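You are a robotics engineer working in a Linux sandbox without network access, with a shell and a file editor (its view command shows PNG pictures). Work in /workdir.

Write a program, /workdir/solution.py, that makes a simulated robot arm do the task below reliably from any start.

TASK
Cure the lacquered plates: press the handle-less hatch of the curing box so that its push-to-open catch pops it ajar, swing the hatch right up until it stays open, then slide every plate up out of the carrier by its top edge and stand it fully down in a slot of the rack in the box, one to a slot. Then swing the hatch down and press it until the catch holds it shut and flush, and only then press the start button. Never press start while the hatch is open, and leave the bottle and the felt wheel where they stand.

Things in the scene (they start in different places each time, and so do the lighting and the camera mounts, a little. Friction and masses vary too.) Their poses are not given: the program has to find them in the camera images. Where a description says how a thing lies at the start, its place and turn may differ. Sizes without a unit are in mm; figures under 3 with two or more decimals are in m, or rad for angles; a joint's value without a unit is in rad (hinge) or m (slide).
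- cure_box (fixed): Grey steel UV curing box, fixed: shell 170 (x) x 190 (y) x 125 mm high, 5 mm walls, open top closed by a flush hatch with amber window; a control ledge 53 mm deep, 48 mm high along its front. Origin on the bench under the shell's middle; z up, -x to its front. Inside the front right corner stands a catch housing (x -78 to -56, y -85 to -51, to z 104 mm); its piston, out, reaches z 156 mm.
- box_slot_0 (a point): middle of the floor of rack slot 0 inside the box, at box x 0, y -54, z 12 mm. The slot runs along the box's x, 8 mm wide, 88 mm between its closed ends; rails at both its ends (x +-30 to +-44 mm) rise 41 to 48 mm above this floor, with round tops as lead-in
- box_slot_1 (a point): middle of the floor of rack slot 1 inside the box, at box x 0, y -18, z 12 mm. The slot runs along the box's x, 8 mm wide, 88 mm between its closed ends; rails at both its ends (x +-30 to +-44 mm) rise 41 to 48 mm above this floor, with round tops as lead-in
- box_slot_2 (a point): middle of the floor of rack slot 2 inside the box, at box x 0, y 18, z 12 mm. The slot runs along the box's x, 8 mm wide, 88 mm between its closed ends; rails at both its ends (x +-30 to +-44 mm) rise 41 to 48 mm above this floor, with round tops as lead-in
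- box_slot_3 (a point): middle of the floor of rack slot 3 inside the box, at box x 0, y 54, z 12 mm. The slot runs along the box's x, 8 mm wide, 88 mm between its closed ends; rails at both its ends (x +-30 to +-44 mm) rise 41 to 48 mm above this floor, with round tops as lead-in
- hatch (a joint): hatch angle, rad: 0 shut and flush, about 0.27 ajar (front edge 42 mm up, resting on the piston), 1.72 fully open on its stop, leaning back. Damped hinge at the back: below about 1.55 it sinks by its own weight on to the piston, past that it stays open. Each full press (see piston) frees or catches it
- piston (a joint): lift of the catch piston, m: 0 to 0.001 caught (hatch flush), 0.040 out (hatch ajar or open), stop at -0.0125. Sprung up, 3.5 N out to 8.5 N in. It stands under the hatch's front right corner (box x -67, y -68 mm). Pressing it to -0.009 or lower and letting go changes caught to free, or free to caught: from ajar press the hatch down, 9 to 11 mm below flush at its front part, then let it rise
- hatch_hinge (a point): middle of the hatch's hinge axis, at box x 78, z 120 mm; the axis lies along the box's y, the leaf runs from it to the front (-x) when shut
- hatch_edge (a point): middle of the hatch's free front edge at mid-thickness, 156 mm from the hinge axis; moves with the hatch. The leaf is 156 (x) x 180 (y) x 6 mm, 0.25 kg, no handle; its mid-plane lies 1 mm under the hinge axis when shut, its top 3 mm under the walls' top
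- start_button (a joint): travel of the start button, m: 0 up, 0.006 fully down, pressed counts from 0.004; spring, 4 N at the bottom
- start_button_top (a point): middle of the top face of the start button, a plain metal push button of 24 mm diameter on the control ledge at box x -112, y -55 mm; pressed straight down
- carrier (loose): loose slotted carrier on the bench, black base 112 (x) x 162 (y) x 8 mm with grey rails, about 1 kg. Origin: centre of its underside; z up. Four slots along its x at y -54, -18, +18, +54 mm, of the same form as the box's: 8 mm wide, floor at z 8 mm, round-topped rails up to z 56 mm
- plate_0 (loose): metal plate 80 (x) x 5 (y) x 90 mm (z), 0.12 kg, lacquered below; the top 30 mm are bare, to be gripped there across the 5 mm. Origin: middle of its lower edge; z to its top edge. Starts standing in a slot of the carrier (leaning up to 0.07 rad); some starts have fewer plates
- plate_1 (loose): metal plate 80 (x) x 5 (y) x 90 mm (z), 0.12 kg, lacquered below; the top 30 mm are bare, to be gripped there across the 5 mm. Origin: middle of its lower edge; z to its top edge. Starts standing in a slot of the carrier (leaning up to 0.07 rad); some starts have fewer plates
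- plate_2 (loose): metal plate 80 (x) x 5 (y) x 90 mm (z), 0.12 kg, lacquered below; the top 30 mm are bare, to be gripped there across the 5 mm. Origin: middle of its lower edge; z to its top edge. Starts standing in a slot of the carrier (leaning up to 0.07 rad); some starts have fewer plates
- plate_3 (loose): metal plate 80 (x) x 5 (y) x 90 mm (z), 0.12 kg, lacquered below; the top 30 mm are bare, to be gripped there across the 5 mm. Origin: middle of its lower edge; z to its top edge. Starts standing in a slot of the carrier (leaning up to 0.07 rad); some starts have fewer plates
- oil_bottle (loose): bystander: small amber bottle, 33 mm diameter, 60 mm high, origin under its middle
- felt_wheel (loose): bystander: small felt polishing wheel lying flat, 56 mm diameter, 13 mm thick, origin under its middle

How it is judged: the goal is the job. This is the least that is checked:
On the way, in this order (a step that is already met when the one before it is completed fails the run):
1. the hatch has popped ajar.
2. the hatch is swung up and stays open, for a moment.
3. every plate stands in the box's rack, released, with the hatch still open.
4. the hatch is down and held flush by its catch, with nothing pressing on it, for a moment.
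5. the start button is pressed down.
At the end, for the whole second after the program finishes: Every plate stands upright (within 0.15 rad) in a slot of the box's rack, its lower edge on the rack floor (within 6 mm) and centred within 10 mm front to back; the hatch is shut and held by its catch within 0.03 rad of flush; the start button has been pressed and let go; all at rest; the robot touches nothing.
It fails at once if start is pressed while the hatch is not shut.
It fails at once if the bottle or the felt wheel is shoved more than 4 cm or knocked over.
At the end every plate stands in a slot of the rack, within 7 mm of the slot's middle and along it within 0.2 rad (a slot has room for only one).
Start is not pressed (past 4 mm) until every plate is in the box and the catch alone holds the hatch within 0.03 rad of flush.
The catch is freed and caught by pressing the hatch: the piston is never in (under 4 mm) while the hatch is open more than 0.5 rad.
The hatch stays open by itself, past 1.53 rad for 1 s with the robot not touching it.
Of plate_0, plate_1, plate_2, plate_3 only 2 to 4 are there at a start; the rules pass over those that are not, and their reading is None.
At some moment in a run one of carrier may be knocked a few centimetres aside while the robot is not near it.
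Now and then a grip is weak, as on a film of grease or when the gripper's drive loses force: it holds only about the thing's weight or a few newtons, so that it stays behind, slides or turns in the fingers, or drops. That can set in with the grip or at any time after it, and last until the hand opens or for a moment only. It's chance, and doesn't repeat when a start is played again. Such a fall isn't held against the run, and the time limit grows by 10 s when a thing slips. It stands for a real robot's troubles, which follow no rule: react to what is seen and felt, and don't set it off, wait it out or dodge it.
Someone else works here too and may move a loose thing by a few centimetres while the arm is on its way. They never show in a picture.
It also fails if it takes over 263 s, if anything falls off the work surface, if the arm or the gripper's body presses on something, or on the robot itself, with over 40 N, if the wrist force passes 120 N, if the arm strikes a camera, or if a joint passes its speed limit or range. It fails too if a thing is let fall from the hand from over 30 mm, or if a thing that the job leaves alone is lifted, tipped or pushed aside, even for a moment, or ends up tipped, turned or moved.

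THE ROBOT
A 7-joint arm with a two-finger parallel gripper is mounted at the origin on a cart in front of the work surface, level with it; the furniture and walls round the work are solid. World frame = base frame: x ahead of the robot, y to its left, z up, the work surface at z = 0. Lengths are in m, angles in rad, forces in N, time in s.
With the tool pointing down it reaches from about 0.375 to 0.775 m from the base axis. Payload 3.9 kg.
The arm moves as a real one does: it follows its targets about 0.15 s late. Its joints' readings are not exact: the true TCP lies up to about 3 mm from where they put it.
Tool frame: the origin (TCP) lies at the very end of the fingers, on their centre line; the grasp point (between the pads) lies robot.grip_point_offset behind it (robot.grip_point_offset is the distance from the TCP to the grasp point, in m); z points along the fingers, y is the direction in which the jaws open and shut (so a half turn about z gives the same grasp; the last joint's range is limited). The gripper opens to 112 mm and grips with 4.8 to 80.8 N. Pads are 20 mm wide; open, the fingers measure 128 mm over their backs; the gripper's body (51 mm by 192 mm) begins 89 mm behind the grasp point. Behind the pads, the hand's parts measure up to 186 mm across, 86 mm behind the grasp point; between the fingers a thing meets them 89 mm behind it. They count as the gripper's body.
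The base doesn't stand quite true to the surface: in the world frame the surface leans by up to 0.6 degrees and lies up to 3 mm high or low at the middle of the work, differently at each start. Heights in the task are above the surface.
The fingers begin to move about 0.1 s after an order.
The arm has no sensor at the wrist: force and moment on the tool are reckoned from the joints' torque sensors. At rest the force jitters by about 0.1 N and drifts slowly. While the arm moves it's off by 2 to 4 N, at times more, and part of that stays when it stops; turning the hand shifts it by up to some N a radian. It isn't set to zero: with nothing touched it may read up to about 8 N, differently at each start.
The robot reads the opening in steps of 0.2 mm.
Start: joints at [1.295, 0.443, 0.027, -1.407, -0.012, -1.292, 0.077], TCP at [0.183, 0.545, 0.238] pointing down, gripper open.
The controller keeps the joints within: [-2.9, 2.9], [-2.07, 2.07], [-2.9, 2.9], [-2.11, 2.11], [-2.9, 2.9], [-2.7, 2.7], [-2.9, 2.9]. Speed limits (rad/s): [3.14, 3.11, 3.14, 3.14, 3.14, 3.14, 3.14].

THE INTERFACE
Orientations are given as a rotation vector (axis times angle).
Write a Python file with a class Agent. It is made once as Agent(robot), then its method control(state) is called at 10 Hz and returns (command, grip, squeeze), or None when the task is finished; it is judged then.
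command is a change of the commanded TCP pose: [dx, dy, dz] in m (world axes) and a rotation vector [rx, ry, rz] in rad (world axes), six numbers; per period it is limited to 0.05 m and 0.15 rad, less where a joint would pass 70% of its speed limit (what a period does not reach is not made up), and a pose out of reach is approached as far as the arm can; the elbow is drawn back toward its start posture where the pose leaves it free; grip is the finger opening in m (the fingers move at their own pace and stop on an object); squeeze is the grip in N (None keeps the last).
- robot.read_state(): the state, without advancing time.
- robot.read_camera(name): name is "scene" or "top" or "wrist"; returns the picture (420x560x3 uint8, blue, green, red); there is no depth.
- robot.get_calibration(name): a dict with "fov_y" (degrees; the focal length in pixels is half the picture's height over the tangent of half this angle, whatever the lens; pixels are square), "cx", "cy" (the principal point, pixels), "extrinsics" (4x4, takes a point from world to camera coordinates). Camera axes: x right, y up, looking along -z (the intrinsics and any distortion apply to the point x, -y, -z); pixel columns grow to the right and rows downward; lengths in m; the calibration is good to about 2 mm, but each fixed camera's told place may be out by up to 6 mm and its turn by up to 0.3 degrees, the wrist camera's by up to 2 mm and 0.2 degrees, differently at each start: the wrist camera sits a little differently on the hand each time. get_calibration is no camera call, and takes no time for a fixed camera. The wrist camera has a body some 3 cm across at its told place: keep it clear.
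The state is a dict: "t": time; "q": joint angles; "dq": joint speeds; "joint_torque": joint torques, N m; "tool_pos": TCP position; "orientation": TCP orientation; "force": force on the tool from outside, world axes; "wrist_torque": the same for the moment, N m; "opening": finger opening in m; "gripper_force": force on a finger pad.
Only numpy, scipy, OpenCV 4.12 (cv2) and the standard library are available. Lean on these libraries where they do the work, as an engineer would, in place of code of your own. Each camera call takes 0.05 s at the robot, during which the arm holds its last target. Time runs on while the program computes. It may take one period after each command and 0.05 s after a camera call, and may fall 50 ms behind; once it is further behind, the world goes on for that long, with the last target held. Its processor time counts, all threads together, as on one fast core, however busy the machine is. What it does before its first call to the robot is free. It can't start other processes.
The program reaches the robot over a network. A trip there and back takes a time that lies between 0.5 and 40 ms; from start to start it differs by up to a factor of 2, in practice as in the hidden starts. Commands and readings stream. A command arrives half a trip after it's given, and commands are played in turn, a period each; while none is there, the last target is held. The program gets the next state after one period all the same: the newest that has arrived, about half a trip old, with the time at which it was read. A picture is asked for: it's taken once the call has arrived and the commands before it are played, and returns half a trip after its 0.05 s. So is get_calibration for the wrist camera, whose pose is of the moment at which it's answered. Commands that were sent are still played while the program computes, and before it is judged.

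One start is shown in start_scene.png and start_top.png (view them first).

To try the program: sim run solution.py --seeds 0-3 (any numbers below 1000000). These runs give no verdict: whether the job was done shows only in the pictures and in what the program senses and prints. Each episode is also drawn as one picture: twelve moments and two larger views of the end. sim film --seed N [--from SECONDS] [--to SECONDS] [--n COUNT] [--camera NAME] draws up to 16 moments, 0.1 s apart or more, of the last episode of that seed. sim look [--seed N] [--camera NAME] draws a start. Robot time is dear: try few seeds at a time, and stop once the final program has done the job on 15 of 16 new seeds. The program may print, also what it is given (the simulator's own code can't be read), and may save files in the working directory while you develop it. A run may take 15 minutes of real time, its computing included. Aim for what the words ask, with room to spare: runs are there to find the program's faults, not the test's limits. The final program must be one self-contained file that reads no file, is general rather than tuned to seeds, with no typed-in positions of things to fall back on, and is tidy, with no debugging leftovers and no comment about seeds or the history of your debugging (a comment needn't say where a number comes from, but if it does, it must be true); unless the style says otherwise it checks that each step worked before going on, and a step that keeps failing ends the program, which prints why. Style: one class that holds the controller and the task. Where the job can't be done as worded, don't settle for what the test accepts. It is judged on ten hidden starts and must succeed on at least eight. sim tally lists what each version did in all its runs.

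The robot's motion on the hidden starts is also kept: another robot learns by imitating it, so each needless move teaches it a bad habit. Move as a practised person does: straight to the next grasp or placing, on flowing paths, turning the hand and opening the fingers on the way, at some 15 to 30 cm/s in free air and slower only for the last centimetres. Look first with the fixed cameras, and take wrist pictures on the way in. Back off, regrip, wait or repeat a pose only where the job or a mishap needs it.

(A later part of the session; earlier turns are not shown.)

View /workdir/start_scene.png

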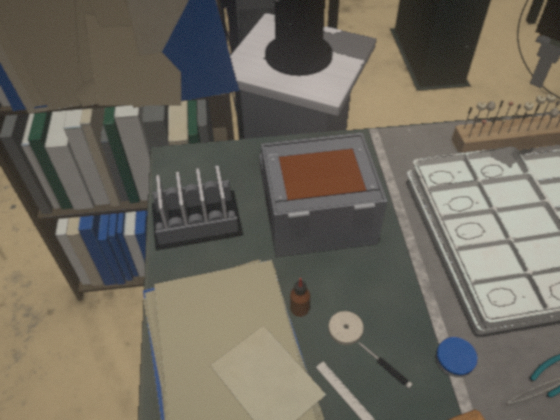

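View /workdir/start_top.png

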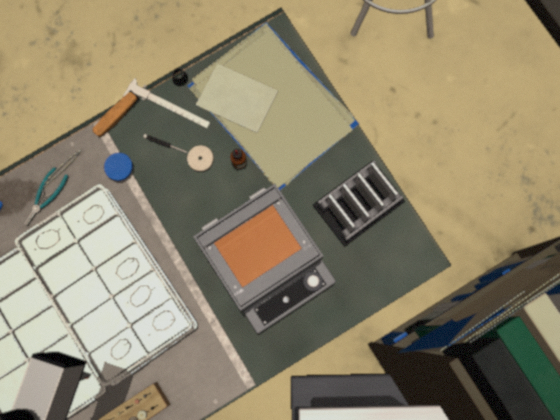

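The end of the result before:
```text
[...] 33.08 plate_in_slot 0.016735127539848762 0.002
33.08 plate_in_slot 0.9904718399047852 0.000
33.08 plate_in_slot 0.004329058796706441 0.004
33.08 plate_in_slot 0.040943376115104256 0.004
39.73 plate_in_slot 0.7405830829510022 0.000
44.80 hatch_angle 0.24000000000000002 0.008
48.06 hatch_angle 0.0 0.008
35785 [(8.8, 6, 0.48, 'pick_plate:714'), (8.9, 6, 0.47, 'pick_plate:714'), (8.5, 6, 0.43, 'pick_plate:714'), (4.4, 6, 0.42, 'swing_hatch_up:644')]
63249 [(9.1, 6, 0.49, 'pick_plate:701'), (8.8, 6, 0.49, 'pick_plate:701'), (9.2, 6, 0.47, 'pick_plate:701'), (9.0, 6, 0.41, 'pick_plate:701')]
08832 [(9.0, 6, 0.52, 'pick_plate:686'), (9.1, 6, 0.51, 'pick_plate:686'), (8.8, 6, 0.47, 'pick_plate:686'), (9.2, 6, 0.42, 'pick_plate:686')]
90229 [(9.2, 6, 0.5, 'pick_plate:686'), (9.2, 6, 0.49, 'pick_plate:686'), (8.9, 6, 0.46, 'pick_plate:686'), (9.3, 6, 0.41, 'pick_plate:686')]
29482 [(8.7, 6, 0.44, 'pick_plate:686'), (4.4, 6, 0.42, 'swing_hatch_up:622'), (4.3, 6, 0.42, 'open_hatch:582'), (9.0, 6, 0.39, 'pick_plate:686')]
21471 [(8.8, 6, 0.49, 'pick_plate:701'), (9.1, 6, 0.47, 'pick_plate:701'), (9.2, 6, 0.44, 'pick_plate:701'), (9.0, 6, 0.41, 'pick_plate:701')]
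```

```bash
cd /workdir && cat solution.py && sim tally
```

```text
"""Cure the lacquered plates: open the box, load the plates, shut it, press start.

Lengths are in mm and angles in rad, except at the robot's interface.
A frame (of the box or the carrier) is [x, y, z, yaw].
A hand pose is [x, y, z, yaw, side, lean]: the TCP, its heading, and two tilts from
pointing straight down (side: hand out to the left; lean: hand back to the robot).
"""
from collections import deque, namedtuple
from itertools import product

import cv2
import numpy as np
from scipy.ndimage import map_coordinates
from scipy.optimize import least_squares
from scipy.spatial.transform import Rotation

PERIOD = 0.1
TRIES = 3

# The box, the carrier and the plates, each in its own frame.
SLOTS = (-54.0, -18.0, 18.0, 54.0)
HINGE_X, HINGE_Z = 78.0, 120.0
HATCH_TOP = 122.0
HATCH_PRESSED = 110.5   # fingertip height at PRESS_X with the piston on its stop
WINDOW = (-50.0, 52.0, -68.0, 68.0)
BUTTON = (-112.0, -55.0, 70.5)
BUTTON_TRAVEL = 6.0
RACK_FLOOR, CARRIER_FLOOR = 12.0, 8.0
RAIL_HEIGHT = 48.0
END_WALL_HEIGHT = 42.0
PLATE_HEIGHT = 90.0

# How the hand does the job.
LEAN = 0.2          # keeps the wrist camera clear of the open hatch
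HOOK_TILT = 1.1     # lets the fingertips pass under the side of the ajar hatch
PRESS_X = -60.0
GRIP_DEPTH = 24.0
JAWS_OPEN = 25.0
SQUEEZE = 60.0
ABOVE_RACK = RACK_FLOOR + RAIL_HEIGHT + 18
WRIST_LENGTH = 260.0    # from the TCP back to the point that the wrist moment is about

View = namedtuple("View", "image matrix eye blind")


class Failure(Exception):
    """A step of the job keeps failing."""


# ---------------------------------------------------------------- geometry

def rigid(position, rotation):
    matrix = np.eye(4)
    matrix[:3, :3] = rotation.as_matrix()
    matrix[:3, 3] = position
    return matrix


def placement(frame):
    return rigid(frame[:3], Rotation.from_rotvec([0.0, 0.0, frame[3]]))


def to_world(frame, points):
    matrix = placement(frame)
    return np.asarray(points, float) @ matrix[:3, :3].T + matrix[:3, 3]


def to_local(frame, points):
    matrix = placement(frame)
    return (np.asarray(points, float) - matrix[:3, 3]) @ matrix[:3, :3]


def hand_at(frame, x, y, z, side=0.0, lean=0.0):
    return np.r_[to_world(frame, [x, y, z]), frame[3], side, lean]


def hand_rotation(pose):
    return Rotation.from_euler("ZXY", pose[3:] * [1, -1, -1]) * Rotation.from_euler("x", np.pi)


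def hand_pose(state):
    rotation = Rotation.from_rotvec(state["orientation"]) * Rotation.from_euler("x", np.pi)
    return np.r_[1000 * state["tool_pos"], rotation.as_euler("ZXY") * [1, -1, -1]]


def on_hatch(angle, radius, height):
    """Box x and z of a point `radius` along the leaf and `height` above the hinge axis."""
    cos, sin = np.cos(angle), np.sin(angle)
    return HINGE_X - radius * cos + height * sin, HINGE_Z + radius * sin + height * cos


def other_slots(taken):
    return [slot for slot in range(len(SLOTS)) if slot not in taken]


def facing_away(position, yaw):
    """Of the headings yaw and yaw + pi, the one that points away from the robot."""
    bearing = np.arctan2(position[1], position[0])
    return bearing + (yaw - bearing + np.pi / 2) % np.pi - np.pi / 2


# ---------------------------------------------------------------- pictures

def make_view(image, calibration, world_to_camera, blind=None):
    focal = image.shape[0] / 2 / np.tan(np.radians(calibration["fov_y"]) / 2)
    lens = np.array([[focal, 0, -calibration["cx"]], [0, -focal, -calibration["cy"]], [0, 0, -1]])
    if blind is None:
        blind = np.zeros(image.shape[:2], bool)
    return View(image, lens @ world_to_camera[:3], np.linalg.inv(world_to_camera)[:3, 3], blind)


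def extrinsics(calibration):
    matrix = np.array(calibration["extrinsics"], float)
    matrix[:3, 3] *= 1000
    return matrix


def project(view, points):
    pixels = points @ view.matrix[:, :3].T + view.matrix[:, 3]
    return pixels[..., :2] / pixels[..., 2:]


def plane_to_picture(view, frame, z):
    """Homography from x, y in the frame's plane at height z to pixels."""
    matrix = view.matrix @ placement(frame)
    return np.column_stack([matrix[:, 0], matrix[:, 1], z * matrix[:, 2] + matrix[:, 3]])


def sample(field, pixels):
    return map_coordinates(field, [pixels[..., 1], pixels[..., 0]], order=1, cval=np.nan)


def brightness(view):
    grey = cv2.cvtColor(view.image, cv2.COLOR_BGR2GRAY).astype(np.float32) + 8
    return np.where(view.blind, np.float32(np.nan), grey)


def redness(view, against):
    """Red against the blue (0) or green (1) channel: 1 for grey, up to 2, whatever the light."""
    colour = view.image.astype(np.float32) + 4
    ratio = 2 * colour[..., 2] / (colour[..., 2] + colour[..., against])
    return np.where(view.blind, np.float32(np.nan), ratio)


def hand_outline(view, opening):
    """The pixels that the hand covers, in a view whose world is the tool frame."""
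    half = opening / 2
    parts = [((-26, 26), (-150, 150), (-150, -111))]
    for sign in (-1, 1):
        parts += [((-11, 11), (sign * half, sign * (half + 10)), (-60, 0)),
                  ((-14, 14), (sign * half, sign * (half + 14)), (-98, -45)),
                  ((-22, 22), (sign * half, sign * (half + 42)), (-111, -97))]
    mask = np.zeros(view.image.shape[:2], np.uint8)
    for part in parts:
        corners = project(view, np.array(list(product(*part)), float))
        cv2.fillConvexPoly(mask, cv2.convexHull(np.round(corners).astype(np.int32)), 1)
    return mask > 0


# ---------------------------------------------------------------- fitting edges

def edge(start, end, outward, count):
    """Samples of a straight edge: rows of (point, point along it, point on its dim side)."""
    start, end = np.array(start, float), np.array(end, float)
    points = start + np.linspace(0.08, 0.92, count)[:, None] * (end - start)
    along = (end - start) / np.linalg.norm(end - start)
    return np.stack([points, points + along, points + outward], axis=1)


def rectangle(x0, x1, y0, y1, z, along_x, along_y):
    """Edge samples of a bright level rectangle."""
    return np.concatenate([edge((x0, y0, z), (x1, y0, z), (0, -1, 0), along_x),
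                           edge((x0, y1, z), (x1, y1, z), (0, 1, 0), along_x),
                           edge((x0, y0, z), (x0, y1, z), (-1, 0, 0), along_y),
                           edge((x1, y0, z), (x1, y1, z), (1, 0, 0), along_y)])


def unhidden(points, eye, blocks):
    """Which points the eye sees past the blocks, each given as (low corner, high corner)."""
    rays = (eye - points)[:, None, None, :] + 1e-9
    crossings = (np.array(blocks, float)[None] - points[:, None, None, :]) / rays
    enter, leave = crossings.min(axis=2).max(axis=2), crossings.max(axis=2).min(axis=2)
    return ~((enter < leave) & (leave > 0.02)).any(axis=1)


def find_edges(view, field, edges, reach):
    """The strongest fall of the field across each edge sample: pixel, normal, found."""
    pixels = project(view, edges)
    normals = (pixels[:, 1] - pixels[:, 0])[:, ::-1] * [1, -1]
    normals *= np.sign(((pixels[:, 2] - pixels[:, 0]) * normals).sum(axis=1))[:, None]
    normals /= np.linalg.norm(normals, axis=1)[:, None] + 1e-9
    steps = np.arange(-reach - 1, reach + 1.1, 0.5)
    profile = sample(field, pixels[:, :1] + steps[:, None] * normals[:, None])
    fall = np.nan_to_num(profile[:, :-4] - profile[:, 4:])
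    rows, best = np.arange(len(edges)), fall.argmax(axis=1)
    peak = fall[rows, best]
    near = abs(np.arange(fall.shape[1]) - best[:, None]) <= 4
    weights = np.clip(fall - peak[:, None] / 2, 0, None) * near + 1e-9
    offset = weights @ steps[2:-2] / weights.sum(axis=1)
    found = (peak > 0.1 * profile[rows, best + 2]) & (best > 0) & (best < fall.shape[1] - 1)
    found &= np.isfinite(profile[:, int(2 * reach) - 1:int(2 * reach) + 6]).all(axis=1)
    return pixels[:, 0] + offset[:, None] * normals, normals, found


def fit_edges(view, field, model, guess, spread, reaches):
    """Fit model(parameters) -> edge samples in the world; also counts the samples that agree."""
    guess, spread = np.array(guess, float), np.array(spread, float)
    values = guess
    for reach in reaches:
        pixels, normals, found = find_edges(view, field, model(values), reach)

        def misfit(trial):
            gaps = ((project(view, model(trial)[:, 0]) - pixels) * normals).sum(axis=1)
            return np.r_[gaps[found], 0.5 * (trial - guess) / spread]

        result = least_squares(misfit, values, x_scale=spread, loss="cauchy",
                               f_scale=0.2 * reach, max_nfev=8, ftol=1e-3)
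        values = result.x
    return values, int((abs(result.fun[:found.sum()]) < 1).sum())


# ---------------------------------------------------------------- finding things

def camera_shift(view, opening):
    """Sideways error of the wrist camera's told place, from the red finger pads."""
    edges = []
    for sign in (-1, 1):
        face, back = sign * opening / 2, sign * (opening / 2 + 2.5)
        edges += [edge((10, back, -3), (10, back, -45), (0, sign, 0), 12),
                  edge((10, face, 0), (-10, face, 0), (0, 0, 1), 8)]
    edges = np.concatenate(edges)
    shift, agreed = fit_edges(view, redness(view, 1), lambda offset: edges + offset,
                              np.zeros(3), (3, 3, 4), (8, 4, 2))
    return shift[1] if agreed > 20 else 0.0


def fit_box(view, guess, z_spread, reaches):
    """The frame of the shut box from the edges of its amber window, or None."""
    edges = rectangle(*WINDOW, HATCH_TOP, 14, 14)
    frame, agreed = fit_edges(view, redness(view, 0), lambda f: to_world(f, edges),
                              guess, (30, 30, z_spread, 0.2), reaches)
    return frame if agreed > 0.6 * len(edges) else None


def find_box(view):
    """The frame of the shut box, from the amber patch that has the window's size, or None."""
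    hsv = cv2.cvtColor(cv2.GaussianBlur(view.image, (3, 3), 0), cv2.COLOR_BGR2HSV)
    mask = cv2.inRange(hsv, (5, 105, 40), (18, 255, 255))
    mask = cv2.morphologyEx(mask, cv2.MORPH_OPEN, np.ones((5, 5), np.uint8))
    to_plane = np.linalg.inv(plane_to_picture(view, np.zeros(4), HATCH_TOP))
    size = np.array([WINDOW[1] - WINDOW[0], WINDOW[3] - WINDOW[2]])
    for contour in cv2.findContours(mask, cv2.RETR_EXTERNAL, cv2.CHAIN_APPROX_SIMPLE)[0]:
        outline = cv2.perspectiveTransform(contour.astype(np.float32), to_plane)
        middle, sides, degrees = cv2.minAreaRect(outline)
        if abs(np.sort(sides) - size).max() < 20:
            yaw = facing_away(middle, np.radians(degrees + 90 * (sides[0] > sides[1])))
            frame = fit_box(view, [*middle, 0, yaw], 0.01, (6, 3))
            if frame is not None:
                return frame
    return None


def hatch_angle(view, box):
    """The angle at which the hatch's window best covers the amber in the picture."""
    angles = np.arange(-0.04, 1.8, 0.02)
    along, across = np.meshgrid(np.linspace(*WINDOW[:2], 50), np.linspace(-60, 60, 9))
    x, z = on_hatch(angles[:, None, None], HINGE_X - along, HATCH_TOP - HINGE_Z)
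    pixels = project(view, to_world(box, np.stack(np.broadcast_arrays(x, across, z), axis=-1)))
    amber = np.clip(np.nan_to_num(sample(redness(view, 0), pixels), nan=1) - 1.25, -0.1, 0.1)
    areas = [cv2.contourArea(grid[[0, 0, -1, -1], [0, -1, -1, 0]].astype(np.float32)) for grid in pixels]
    return angles[np.argmax(amber.mean(axis=(1, 2)) * areas)]


def rack_edges(floor):
    """Edge samples of a rack: those across its slots, and those along them."""
    wall, shoulder = floor + END_WALL_HEIGHT, floor + 35
    across = [edge((48 * sign, -72, wall), (48 * sign, 72, wall), (sign, 0, 0), 24) for sign in (-1, 1)]
    along = [edge((45 * end, 71.7 * sign, wall), (47 * end, 71.7 * sign, wall), (0, sign, 0), 6)
             for end, sign in product((-1, 1), repeat=2)]
    along += [edge((31, y + 4 * sign, shoulder), (42, y + 4 * sign, shoulder), (0, -sign, 0), 3)
              for y, sign in product(SLOTS, (-1, 1))]
    return np.concatenate(across), np.concatenate(along)


def fit_rack(view, box):
    """The box's frame refined on the end walls and rails of its rack."""
    edges = np.concatenate(rack_edges(RACK_FLOOR))
    frame, agreed = fit_edges(view, brightness(view), lambda f: to_world(f, edges),
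                              box, (1, 1, 0.01, 0.005), (4, 2))
    return frame if agreed > 25 else box


def top_edge_patch(view, frame, slot, floor, reach):
    """Log brightness round a slot at the height of a plate's top: rows along it, columns across, 0.5 apart."""
    x, y = np.meshgrid(np.arange(-reach, reach + 0.1, 0.5), np.arange(-13, 13.1, 0.5), indexing="ij")
    points = np.stack([x, y + SLOTS[slot], np.full_like(x, floor + PLATE_HEIGHT)], axis=-1)
    return np.log(sample(brightness(view), project(view, to_world(frame, points))))


def column_scores(response, full):
    """For each column, 0..1 for how much of its visible length responds."""
    seen = np.maximum(np.isfinite(response).sum(axis=0), len(response) / 3)
    return np.nansum(np.clip(response / full, 0, 1), axis=0) / seen


def bar_scores(patch):
    """For each column of the patch but the outer ten, how well it stands out as a bright bar."""
    return column_scores(patch[:, 10:-10] - np.maximum(patch[:, :-20], patch[:, 20:]), 0.2)


def plates_in_carrier(view, carrier):
    """The carrier's slots above which a plate's bright top edge is seen."""
    return [slot for slot in range(len(SLOTS))
            if bar_scores(top_edge_patch(view, carrier, slot, CARRIER_FLOOR, 34)).max() > 0.5]


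def plate_in_slot(view, frame, floor, slot):
    """0..1 for an upright plate in the slot: a bright bar with straight sides that ends in time."""
    whole = top_edge_patch(view, frame, slot, floor, 54)
    patch = whole[40:-40]
    step = abs(patch[:, 4:] - patch[:, :-4])
    sharp = step[:, 3:-3] - np.minimum(step[:, 6:], step[:, :-6])
    sides = column_scores(np.minimum(sharp[:, 10:], sharp[:, :-10]), 0.08)
    bar = bar_scores(patch)
    overhang = bar_scores(whole[-10:])[abs(np.arange(len(bar)) - bar.argmax()) <= 8].max()
    return bar.max() * sides.max() * (1 - overhang)


def plate_along(view, carrier, slot):
    """How far a plate in the carrier stands from the middle of its slot, by its far end; or None."""
    patch = top_edge_patch(view, carrier, slot, CARRIER_FLOOR, 46)
    scores = cv2.blur(bar_scores(patch[20:-20])[None], (7, 1))[0]
    column = 10 + scores.argmax()
    bar = patch[-25:, column - 2:column + 3].mean(axis=1)
    fall = np.nan_to_num(bar[:-4] - bar[4:])
    if scores.max() < 0.3 or fall.max() < 0.12:
        return None
    places = np.linspace(-5, 5, len(fall))
    fall[places > places[np.argmax(fall >= 0.12)] + 2.6] = 0
    return np.average(places, weights=np.clip(fall - fall.max() / 2, 0, None))


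def search_carrier(view, centre, reach, turns, cell):
    """The carrier's rough frame near `centre`: dark base, bright end walls and plate tops."""
    field = np.log(brightness(view))
< truncated lines 346-560 >
...tre = self.carrier + bias
        frame = search_carrier(view, centre, 80, np.arange(-0.42, 0.43, 0.06), 2.0)
        if np.linalg.norm((frame - centre)[:2]) > 15 or abs(frame[3] - centre[3]) > 0.1:
            self.carrier = frame - bias

    def measure_plate(self, slot):
        """Refine the carrier's frame from the hand; returns the middle of a plate's lower edge in it."""
        view = self.look_from_hand()
        rough = search_carrier(view, self.carrier, 60, np.arange(-0.24, 0.25, 0.04), 2.0)
        frame = fit_carrier(view, rough, self.waiting)
        if frame is None:
            return None
        self.carrier = frame
        along = plate_along(view, frame, slot)
        return None if along is None else np.array([along, SLOTS[slot], CARRIER_FLOOR])

    def find_plate(self, frame, floor, slots):
        """Of these slots, the one in which the wrist camera best sees a plate stand; or None."""
        view = self.look_from_hand()
        score, slot = max((plate_in_slot(view, frame, floor, slot), slot) for slot in slots)
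        return slot if score > 0.3 else None

    # ------------------------------------------------------------ the steps

    def cure_plates(self):
        self.survey()
        yield from self.open_hatch()
        yield from self.load_plates()
        yield from self.shut_hatch()
        yield from self.press_start()

    def open_hatch(self):
        self.grip = 0.0
        self.move(hand_at(self.box, PRESS_X, 45, 185))
        yield from self.until(0.3)
        self.rise(-45, 0.7)
        yield from self.until(0.3)
        for _ in range(TRIES):
            box = fit_box(self.look_from_hand(), self.box, 5, (24, 8, 3))
            if box is not None:
                break
            yield from self.until()
        else:
            raise Failure("the wrist camera does not find the box")
        self.box = box
        for _ in range(TRIES):
            self.move(hand_at(self.box, PRESS_X, 45, HATCH_TOP + 6), 0.5)
            yield from self.until(0.2)
            yield from self.press_hatch(45, self.feeler())
            self.move(hand_at(self.box, PRESS_X, 45, 180), 0.6)
            yield from self.until(0.3)
            self.move(hand_at(self.box, -64, 112, 180, HOOK_TILT), 1.2)
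            yield from self.until(0.6)
            if self.hatch() > 0.15:
                break
            self.move(hand_at(self.box, PRESS_X, 45, 150))
            yield from self.until()
        else:
            raise Failure("the hatch does not pop ajar")
        for _ in range(TRIES):
            yield from self.swing_hatch_up()
            if self.hatch() > 1.57:
                return
            self.move(hand_at(self.box, -20, 125, 245, HOOK_TILT))
            yield from self.until(0.2)
            self.move(hand_at(self.box, -64, 112, 180, HOOK_TILT))
            yield from self.until()
            yield from self.wait(lambda: self.hatch() < 0.35, 3)
        raise Failure("the hatch does not stay open")

    def press_home(self, x, y, bottom, push, limit):
        """Press down on a stop expected at this height, to `limit` N; returns how much higher it is."""
        def excess():
            return self.tcp(self.box)[2] - bottom

        def on_stop():
            return push() > (limit if excess() < 4 else 25)

        self.move(hand_at(self.box, x, y, bottom + 2), 0.6)
        felt = (yield from self.until(0.1, on_stop)) or (yield from self.creep(12, on_stop))
        return excess() if felt and abs(excess()) < 6 else None

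    def press_hatch(self, y, push):
        """Press the hatch below flush until the piston is felt on its stop."""
        error = yield from self.press_home(PRESS_X, y, HATCH_PRESSED, push, 14)
        if error is None:
            yield from self.give_up("the catch's stop is not felt under the hatch")
        # Touch gives the height better than the wrist camera does: correct the box and the camera.
        self.box = self.box + [0, 0, error, 0]
        self.tool_to_camera = self.tool_to_camera @ rigid([0, 0, error], Rotation.identity())

    def swing_hatch_up(self):
        """Slip the fingertips under the hatch's left side and carry it past upright."""
        def hook(u, y=81):
            x, z = on_hatch(0.27 + 1.41 * u, 137 - 7 * u, -4)
            return hand_at(self.box, x - 10, y, z - 14, HOOK_TILT)

        yield from self.until(0.4)
        self.move(hook(0, 112), 0.7)
        yield from self.until(0.1)
        self.move(hook(0), 0.6)
        yield from self.until(0.1)
        self.follow(hook, 1.6)
        yield from self.until()
        self.move(hand_at(self.box, 10, 70, 240, HOOK_TILT - 0.1), 0.6)
        yield from self.until(0.3)

    def load_plates(self):
        """Move the plates across, the nearest to the farthest slot, so that none passes over another."""
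        mishaps = 0
        while self.waiting:
            if mishaps > 2 * TRIES:
                raise Failure("the plates keep slipping from the fingers")
            source = min(self.waiting, key=lambda i: abs(SLOTS[i] - to_local(self.carrier, self.box[:3])[1]))
            slot = other_slots(self.loaded)[len(self.waiting) - 1]
            hold = yield from self.pick_plate(source)
            if hold is None:
                mishaps += 1
                yield from self.draw_back(135)
                continue
            self.waiting.remove(source)
            if (yield from self.carry_plate(slot, hold)) and (yield from self.stand_plate(slot, hold)):
                self.loaded.append(slot)
            else:
                mishaps += 1
                yield from self.seek_lost_plate()

    def draw_back(self, height):
        """Open the fingers and bring the hand straight up to at least this height."""
        self.grip = JAWS_OPEN
        self.rise(max(height - self.goal[2], 0), 0.6)
        yield from self.until()

    def seek_lost_plate(self):
        """Find the slot that a slipped plate has ended up in, looking at the nearer rack first."""
        racks = [(self.carrier, CARRIER_FLOOR, self.waiting), (self.box, RACK_FLOOR, self.loaded)]
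        racks.sort(key=lambda rack: np.linalg.norm((rack[0] - self.goal[:4])[:2]))
        yield from self.draw_back(150)
        for frame, floor, filled in racks:
            y = min(SLOTS, key=lambda middle: abs(middle - self.tcp(frame)[1]))
            self.move(hand_at(frame, 0, y, max(self.goal[2], 150), lean=LEAN))
            yield from self.until()
            slot = self.find_plate(frame, floor, other_slots(filled))
            if slot is not None:
                filled.append(slot)
                return
        raise Failure("a plate slipped from the fingers and stands in no slot")

    def pick_plate(self, slot):
        """Grip a plate; returns the TCP's place from the middle of its lower edge, or None."""
        top = CARRIER_FLOOR + PLATE_HEIGHT

        def above(z, along=0.0):
            return hand_at(self.carrier, along + 2, SLOTS[slot], z, lean=LEAN)

        def way_to(pose):
            return np.linalg.norm((pose - self.goal)[:3])

        self.grip = JAWS_OPEN
        if way_to(above(160)) > 60:
            self.move(above(160))
            yield from self.until(0.5)
        foot = None
        for _ in range(TRIES + 1):
            if foot is None:
                self.spot_carrier()
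            self.move(above(top + 22), 0.4 + way_to(above(top + 22)) / 200)
            yield from self.until()
            foot = self.measure_plate(slot)
            if foot is not None and way_to(above(top + 22)) < 14:
                break
        else:
            raise Failure("the next plate is not to be seen from the hand")
        aim = above(top + 22, foot[0])
        self.move(aim, 0.25 + way_to(aim) / 50)
        yield from self.until(0.3)
        push = self.feeler()
        self.rise(-22 - GRIP_DEPTH, 0.7)
        if (yield from self.until(0, lambda: push() > 8)):
            return None
        yield
        self.grip = 0.0
        yield from self.wait(lambda: self.state["opening"] < 0.007, 0.8)
        if not 0.003 < self.state["opening"] < 0.007:
            return None
        return self.tcp(self.carrier) - foot

    def hand_empty(self):
        return self.state["opening"] < 0.003

    def over_slot(self, slot, hold, z):
        """The hand pose that puts the held plate's lower edge at height z in line with a slot."""
        return hand_at(self.box, hold[0], SLOTS[slot], hold[2] + z, lean=LEAN)

    def carry_plate(self, slot, hold):
        """Slide the plate out of the carrier and bring it over its slot; False if it is lost."""
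        self.rise(140, 1.2)
        if (yield from self.until(0.4, self.hand_empty)):
            return False
        self.move(self.over_slot(slot, hold, 148))
        if (yield from self.until(0.3, self.hand_empty)):
            return False
        self.move(self.over_slot(slot, hold, ABOVE_RACK), 0.7)
        return not (yield from self.until(0, self.hand_empty))

    def stand_plate(self, slot, hold):
        """Lower the plate to the floor of the slot and let go; True if it is seen to stand there."""
        self.box = fit_rack(self.look_from_hand(), self.box)

        def height():
            return self.tcp(self.box)[2] - hold[2] - RACK_FLOOR

        def touched():
            return self.hand_empty() or push() > (3 if height() < 5 else 7)

        self.move(self.over_slot(slot, hold, ABOVE_RACK), 0.3)
        for attempt in range(TRIES + 1):
            free, push = self.state, self.feeler()
            self.rise(RACK_FLOOR + 2 - ABOVE_RACK, 3.0 if attempt else 1.4)
            if not (yield from self.until(0.1, touched)):
                yield from self.creep(7, touched)
            if self.hand_empty():
                return False
            # A plate that has slid in the fingers meets the floor early, by the grip's depth at most.
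            if height() < GRIP_DEPTH + 2:
                break
            # It has caught on an end wall: lift it, and shift and swing it away from that end.
            self.rise(self.over_slot(slot, hold, ABOVE_RACK)[2] - self.goal[2], 0.4)
            yield
            end = self.caught_end(free, hold)
            yield from self.until(0.1)
            away = np.r_[to_world(self.box, [-3 * end, 0, 0]) - self.box[:3], 0, 0, -0.05 * end]
            self.move(self.goal + away, 0.4)
            yield from self.until()
        else:
            raise Failure("a plate does not go into its slot")
        self.grip = JAWS_OPEN
        yield from self.wait(lambda: self.state["opening"] > 0.009, 0.6)
        self.move(hand_at(self.box, 2, SLOTS[slot], 160, lean=LEAN), 0.7)
        yield from self.until(0.2)
        return self.find_plate(self.box, RACK_FLOOR, [slot]) is not None

    def caught_end(self, free, hold):
        """From the load since the free state: +1 if the plate's far corner has caught, -1 if its near one."""
        to_box = placement(self.box)[:3, :3]
        force = (self.state["force"] - free["force"]) @ to_box
        moment = 1000 * (self.state["wrist_torque"] - free["wrist_torque"]) @ to_box
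        lever = WRIST_LENGTH * np.array([np.sin(LEAN), 0, -np.cos(LEAN)]) - hold
        return np.sign((np.cross(lever, force) - moment)[1])

    def shut_hatch(self):
        """Reach over the open hatch, draw it down and press it home."""
        y = -20

        def draw(u):
            x, z = on_hatch(1.8 - 1.76 * u, 140 + 8 * u, 2)
            return hand_at(self.box, x + 10, y, z)

        self.move(hand_at(self.box, 20, y, 296, lean=0.1), 0.9)
        yield from self.until(0.4)
        self.grip = 0.0
        self.move(hand_at(self.box, 122, y, 296), 0.8)
        yield from self.until(0.2)
        self.move(draw(0), 0.5)
        yield from self.until(0.1)
        push = self.feeler()
        self.follow(draw, 2.1)
        if (yield from self.until(0.3, lambda: push() > 22)):
            yield from self.give_up("something is in the way of the hatch")
        for _ in range(TRIES):
            yield from self.press_hatch(y, push)
            self.move(hand_at(self.box, PRESS_X, y, 158), 0.5)
            yield from self.until(0.1)
            self.move(hand_at(self.box, BUTTON[0] - 2, BUTTON[1], 158), 0.6)
            yield from self.until(0.2)
            if self.hatch() < 0.1:
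                return
            self.rise(25)
            yield from self.until(0.1)
            self.move(hand_at(self.box, PRESS_X, y, 180))
            yield from self.until(0.1)
            push = self.feeler()
            self.move(draw(1), 0.8)
            yield from self.until(0.2)
        raise Failure("the catch does not hold the hatch")

    def press_start(self):
        x, y, z = BUTTON
        for _ in range(TRIES):
            self.move(hand_at(self.box, x - 2, y, z + 6), 0.8)
            yield from self.until(0.1)
            error = yield from self.press_home(x - 2, y, z - BUTTON_TRAVEL, self.feeler(), 7)
            self.rise(50)
            yield from self.until()
            yield from self.wait(lambda: self.goal[2] - 1000 * self.state["tool_pos"][2] < 4, 0.5)
            if error is not None and abs(error) < 3:
                return
        raise Failure("the start button is not felt to go down")
versions 1-1: 2 runs
version 2, dev/grab.py: 10 runs, on seeds 2-11; peak wrist force 0 N, highest fall 0 mm, largest shift of a thing to be left alone 0 mm
version 3, dev/ex1.py: 1 runs, on seeds 1; peak wrist force 18 N, highest fall 0 mm, largest shift of a thing to be left alone 0 mm
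version 4, dev/dev_solution.py: 1 runs, on seeds 1; peak wrist force 26 N, highest fall 0 mm, largest shift of a thing to be left alone 0 mm
version 5, dev/dev_solution.py: 1 runs, on seeds 1; peak wrist force 58 N, highest fall 0 mm, largest shift of a thing to be left alone 48 mm
version 6, dev/dev_solution.py: 8 runs, on seeds 2-9; peak wrist force 53 N, highest fall 0 mm, largest shift of a thing to be left alone 47 mm
version 7, dev/dev_solution.py: 8 runs, on seeds 2,10-16; peak wrist force 34 N, highest fall 0 mm, largest shift of a thing to be left alone 58 mm
version 8, dev/dev_solution.py: 8 runs, on seeds 1,3-9; peak wrist force 33 N, highest fall 107 mm, largest shift of a thing to be left alone 43 mm
version 9, dev/dev_solution.py: 1 runs, on seeds 1; peak wrist force 96 N, highest fall 5 mm, largest shift of a thing to be left alone 48 mm
version 10, dev/dev_solution.py: 1 runs, on seeds 1; peak wrist force 38 N, highest fall 0 mm, largest shift of a thing to be left alone 2 mm
version 11, dev/dev_solution.py: 1 runs, on seeds 1; peak wrist force 46 N, highest fall 0 mm, largest shift of a thing to be left alone 3 mm
version 12, dev/dev_solution.py: 2 runs, on seeds 1,4; peak wrist force 84 N, highest fall 0 mm, largest shift of a thing to be left alone 39 mm
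version 13, dev/dev_solution.py: 2 runs, on seeds 3-4; peak wrist force 28 N, highest fall 61 mm, largest shift of a thing to be left alone 50 mm
The program as it stands hasn't run.
```

```bash
cd /workdir && sed -n 340,565p solution.py
```

```bash
cd /workdir && time sim run solution.py --seeds 100-107
```

```text
    return np.average(places, weights=np.clip(fall - fall.max() / 2, 0, None))


def search_carrier(view, centre, reach, turns, cell):
    """The carrier's rough frame near `centre`: dark base, bright end walls and plate tops."""
    field = np.log(brightness(view))
    half = round((reach + 100) / cell)
    grid = np.array([[cell, 0, -half * cell], [0, cell, -half * cell], [0, 0, 1]])
    span = round(reach / cell)

    def cells(length):
        return round(length / cell)

    def flatten(frame, z):
        return cv2.warpPerspective(field, plane_to_picture(view, frame, z) @ grid, (2 * half + 1,) * 2,
                                   flags=cv2.INTER_LINEAR | cv2.WARP_INVERSE_MAP, borderValue=np.nan)

    def step(plane, axis, distance):
        return np.roll(plane, -cells(distance), axis) - np.roll(plane, cells(distance), axis)

    def ridge(plane, axis):
        return plane - np.maximum(np.roll(plane, cells(6), axis), np.roll(plane, -cells(6), axis))

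    def along(response, axis, length):
        response = np.nan_to_num(np.clip(response / 0.3, 0, 1), nan=0.3)
        return cv2.blur(response, (1, cells(length)) if axis == 0 else (cells(length), 1))

    def at(response, x, y):
        row, column = half + cells(y), half + cells(x)
        return response[row - span:row + span + 1, column - span:column + span + 1]

    best_score, best = -np.inf, None
    for turn in turns:
        frame = centre + np.array([0, 0, 0, turn])
        base, walls, tops = (flatten(frame, z) for z in (2, CARRIER_FLOOR + END_WALL_HEIGHT,
                                                         CARRIER_FLOOR + PLATE_HEIGHT))
        lean = np.ones((2 * cells(3) + 1, 1), np.uint8)
        bars, beyond = (cv2.dilate(along(ridge(tops, 0), 1, length), lean) for length in (80, 24))
        far_end = -53 * np.sign(to_local(frame, view.eye)[0])
        strips = along(ridge(walls, 1), 0, 140)
        score = sum(0.8 * at(bars, 0, y) - 0.4 * at(beyond, far_end, y) for y in SLOTS)
        for sign in (-1, 1):
            score += at(strips, 46 * sign, 0)
            score += at(along(step(base, 1, 4 * sign), 0, 162), 56 * sign, 0)
            score += at(along(step(base, 0, 4 * sign), 1, 112), 0, 81 * sign)
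        _, peak, _, (column, row) = cv2.minMaxLoc(score)
        if peak > best_score:
            position = to_world(frame, [(column - span) * cell, (row - span) * cell, 0])
            best_score, best = peak, np.r_[position, facing_away(position, frame[3])]
    return best


def fit_carrier(view, guess, filled):
    """The carrier's frame from the edges of its base and its rack, or None."""
    eye, field = to_local(guess, view.eye), brightness(view)
    blocks = [((-42, SLOTS[i] - 4, 0), (42, SLOTS[i] + 4, CARRIER_FLOOR + PLATE_HEIGHT)) for i in filled]
    across, along = ([part] for part in rack_edges(CARRIER_FLOOR))
    for sign in (-1, 1):
        blocks.append(((30 * sign, -72, 0), (48 * sign, 72, CARRIER_FLOOR + 34)))
        z = 1 if sign * eye[0] > 56 else CARRIER_FLOOR - 1
        across.append(edge((56 * sign, -81, z), (56 * sign, 81, z), (-sign, 0, 0), 16))
        z = 1 if sign * eye[1] > 81 else CARRIER_FLOOR - 1
        along.append(edge((-56, 81 * sign, z), (56, 81 * sign, z), (0, -sign, 0), 16))
    across, along = (part[unhidden(part[:, 0], eye, blocks)] for part in map(np.concatenate, (across, along)))

    # The long edges fix heading and depth; sideways there are look-alike edges, so scan first.
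    frame, _ = fit_edges(view, field, lambda f: to_world(f, across), guess, (5, 5, 0.01, 0.05), (5, 3))
    shifts = np.outer(np.arange(-12, 12.1, 0.5), [0, 1, 0])
    bright, dim = (sample(field, project(view, to_world(frame, points + shifts[:, None])))
                   for points in (2 * along[:, 0] - along[:, 2], along[:, 2]))
    frame[:3] = to_world(frame, shifts[np.nansum(np.clip(np.log(bright / dim), 0, 0.4), axis=1).argmax()])
    edges = np.concatenate([across, along])
    frame, agreed = fit_edges(view, field, lambda f: to_world(f, edges), frame, (2, 2, 0.01, 0.02), (2,))
    return frame if agreed > 35 else None


# ---------------------------------------------------------------- the job

class Agent:
    """The task is a generator that yields once per control period.

    Motion is a sum of smooth strokes; a stroke begun before the last has ended rounds
    the corner between them, and a new sighting just adds a small correcting stroke.
    """

    def __init__(self, robot):
        self.robot = robot
        self.state = robot.read_state()
        self.target = hand_pose(self.state)
        self.goal = self.target.copy()
        self.strokes = []
        self.forces = deque(maxlen=3)
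        self.grip = 1000 * self.state["opening"]
        self.lens = self.tool_to_camera = None
        self.box = self.scene_box = self.carrier = None
        self.waiting = []       # carrier slots that hold a plate
        self.loaded = []        # box slots that hold a plate
        self.job = self.cure_plates()

    def control(self, state):
        self.state = state
        self.forces.append(state["force"][2])
        try:
            next(self.job)
        except StopIteration:
            return None
        except Failure as reason:
            print(f"Stopped: {reason}")
            return None
        change = sum((stroke.pop(0) for stroke in self.strokes), np.zeros(6))
        self.strokes = [stroke for stroke in self.strokes if stroke]
        turn = hand_rotation(self.target + change) * hand_rotation(self.target).inv()
        self.target = self.target + change
        return np.r_[change[:3] / 1000, turn.as_rotvec()], self.grip / 1000, SQUEEZE

    # ------------------------------------------------------------ moving

    def follow(self, path, duration):
        """Add a stroke along path(0..1), which is taken to start at the present goal."""
        phase = np.linspace(0, 1, max(round(duration / PERIOD), 1) + 1)
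        steps = np.diff([path(u) for u in phase * phase * (3 - 2 * phase)], axis=0)
        self.strokes.append(list(steps))
        self.goal = self.goal + steps.sum(axis=0)

    def move(self, pose, duration=None):
        """Add a straight stroke to the pose, by default at the pace for free air."""
        change = pose - self.goal
        if duration is None:
            duration = max(0.35 + np.linalg.norm(change[:3]) / 260, 0.3 + np.linalg.norm(change[3:]))
        self.follow(lambda u: u * change, duration)

    def rise(self, height, duration=None):
        self.move(self.goal + [0, 0, height, 0, 0, 0], duration)

    def halt(self):
        self.strokes = []
        self.goal = self.target.copy()

    def until(self, left=0.0, stop=None):
        """Run until `left` seconds of the strokes remain; True if stop() cut them short."""
        while max(map(len, self.strokes), default=0) > round(left / PERIOD):
            yield
            if stop and stop():
                self.halt()
                return True
        return False

    def wait(self, condition, timeout):
        for _ in range(round(timeout / PERIOD)):
            if condition():
                return True
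            yield
        return condition()

    def give_up(self, reason):
        self.rise(60)
        yield from self.until()
        raise Failure(reason)

    def feeler(self):
        """A gauge of how much harder the hand is pushed up than now, in N."""
        zero = np.mean(self.forces)
        return lambda: self.forces[-1] - zero

    def tcp(self, frame):
        return to_local(frame, 1000 * self.state["tool_pos"])

    def creep(self, depth, stop):
        """Go on down slowly, by `depth` at most; True if stop() ended it."""
        if stop():
            return True
        step = np.array([0, 0, -1.2, 0, 0, 0])
        count = round(depth / 1.2)
        self.strokes.append([step] * count)
        self.goal = self.goal + count * step
        return (yield from self.until(0, stop)) or (yield from self.wait(stop, 0.4))

    # ------------------------------------------------------------ looking

    def look(self, name):
        calibration = self.robot.get_calibration(name)
        return make_view(self.robot.read_camera(name), calibration, extrinsics(calibration))

    def look_from_hand(self):
        before = self.robot.read_state()
        image = self.robot.read_camera("wrist")
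        after = self.robot.read_state()
        elapsed = max(after["t"] - before["t"], 0.05)
        share = (elapsed - 0.05) / 2 / elapsed
        pose = (1 - share) * hand_pose(before) + share * hand_pose(after)
        blind = hand_outline(make_view(image, self.lens, self.tool_to_camera), 1000 * before["opening"])
        world_to_tool = np.linalg.inv(rigid(pose[:3], hand_rotation(pose)))
        return make_view(image, self.lens, self.tool_to_camera @ world_to_tool, blind)

    def hatch(self):
        return hatch_angle(self.look("scene"), self.scene_box)

    def survey(self):
        """Calibrate the wrist camera on the fingers; find the box and the carrier from afar."""
        self.lens = self.robot.get_calibration("wrist")
        told = extrinsics(self.lens) @ rigid(self.target[:3], hand_rotation(self.target))
        shift = camera_shift(make_view(self.robot.read_camera("wrist"), self.lens, told), self.grip)
        self.tool_to_camera = told @ rigid([0, shift, 0], Rotation.identity())
        for _ in range(TRIES):
            top = self.look("top")
            self.box, self.scene_box = find_box(top), find_box(self.look("scene"))
            if self.box is not None and self.scene_box is not None:
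                break
        else:
            raise Failure("the curing box is not to be seen")
        self.carrier = search_carrier(top, self.box, 380, np.arange(0, np.pi, 0.08), 3.0)
        self.waiting = plates_in_carrier(top, self.carrier)
        if not self.waiting:
            raise Failure("no carrier with plates is to be seen")

    def spot_carrier(self):
        """Follow the carrier with the scene camera, in case it has been moved."""
        view = self.look("scene")
        bias = np.r_[self.scene_box[:3] - self.box[:3], 0]
        self.carrier[2] = self.box[2]
        centre = self.carrier + bias
        frame = search_carrier(view, centre, 80, np.arange(-0.42, 0.43, 0.06), 2.0)
        if np.linalg.norm((frame - centre)[:2]) > 15 or abs(frame[3] - centre[3]) > 0.1:
            self.carrier = frame - bias

    def measure_plate(self, slot):
```

```text
seed 100: ran (40.09 s, 0.33 s of it while the program computed)
  peaks (forces smoothed over 0.04 s; joint_speed as a share of its limit): {'wrist_N': 30.4, 'joint_speed': 0.57}; upsets: ['carrier knocked at 19.4 s']
seed 101: ran (48.23 s, 0.17 s of it while the program computed)
  peaks (forces smoothed over 0.04 s; joint_speed as a share of its limit): {'wrist_N': 26.12, 'joint_speed': 0.46}; upsets: ['carrier knocked at 30.2 s']
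seed 102: ran (39.22 s, 0.29 s of it while the program computed)
  peaks (forces smoothed over 0.04 s; joint_speed as a share of its limit): {'wrist_N': 30.8, 'joint_speed': 0.44}
seed 103: ran (39.8 s, 0.19 s of it while the program computed)
  peaks (forces smoothed over 0.04 s; joint_speed as a share of its limit): {'wrist_N': 29.07, 'joint_speed': 0.55}; upsets: ['carrier knocked at 33.0 s']
seed 104: ran (40.03 s, 0.24 s of it while the program computed)
  peaks (forces smoothed over 0.04 s; joint_speed as a share of its limit): {'wrist_N': 31.96, 'joint_speed': 0.54}; upsets: ['carrier knocked at 27.9 s']
seed 105: ran (35.78 s, 0.13 s of it while the program computed)
  peaks (forces smoothed over 0.04 s; joint_speed as a share of its limit): {'wrist_N': 31.27, 'joint_speed': 0.49}
seed 106: ran (40.41 s, 0.28 s of it while the program computed)
  peaks (forces smoothed over 0.04 s; joint_speed as a share of its limit): {'wrist_N': 26.08, 'joint_speed': 0.47}
seed 107: ran (39.78 s, 0.28 s of it while the program computed)
  peaks (forces smoothed over 0.04 s; joint_speed as a share of its limit): {'wrist_N': 30.22, 'joint_speed': 0.57}; upsets: ['carrier knocked at 19.1 s']
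seed 100 drawn, picture: /workdir/pics/film_54_100.png
seed 101 drawn, picture: /workdir/pics/film_54_101.png
seed 102 drawn, picture: /workdir/pics/film_54_102.png
seed 103 drawn, picture: /workdir/pics/film_54_103.png
seed 104 drawn, picture: /workdir/pics/film_54_104.png
seed 105 drawn, picture: /workdir/pics/film_54_105.png
seed 106 drawn, picture: /workdir/pics/film_54_106.png
seed 107 drawn, picture: /workdir/pics/film_54_107.png
8 run

real	2m3.925s
user	0m0.035s
sys	0m0.008s
```

View /workdir/pics/film_54_100.png

View /workdir/pics/film_54_105.png

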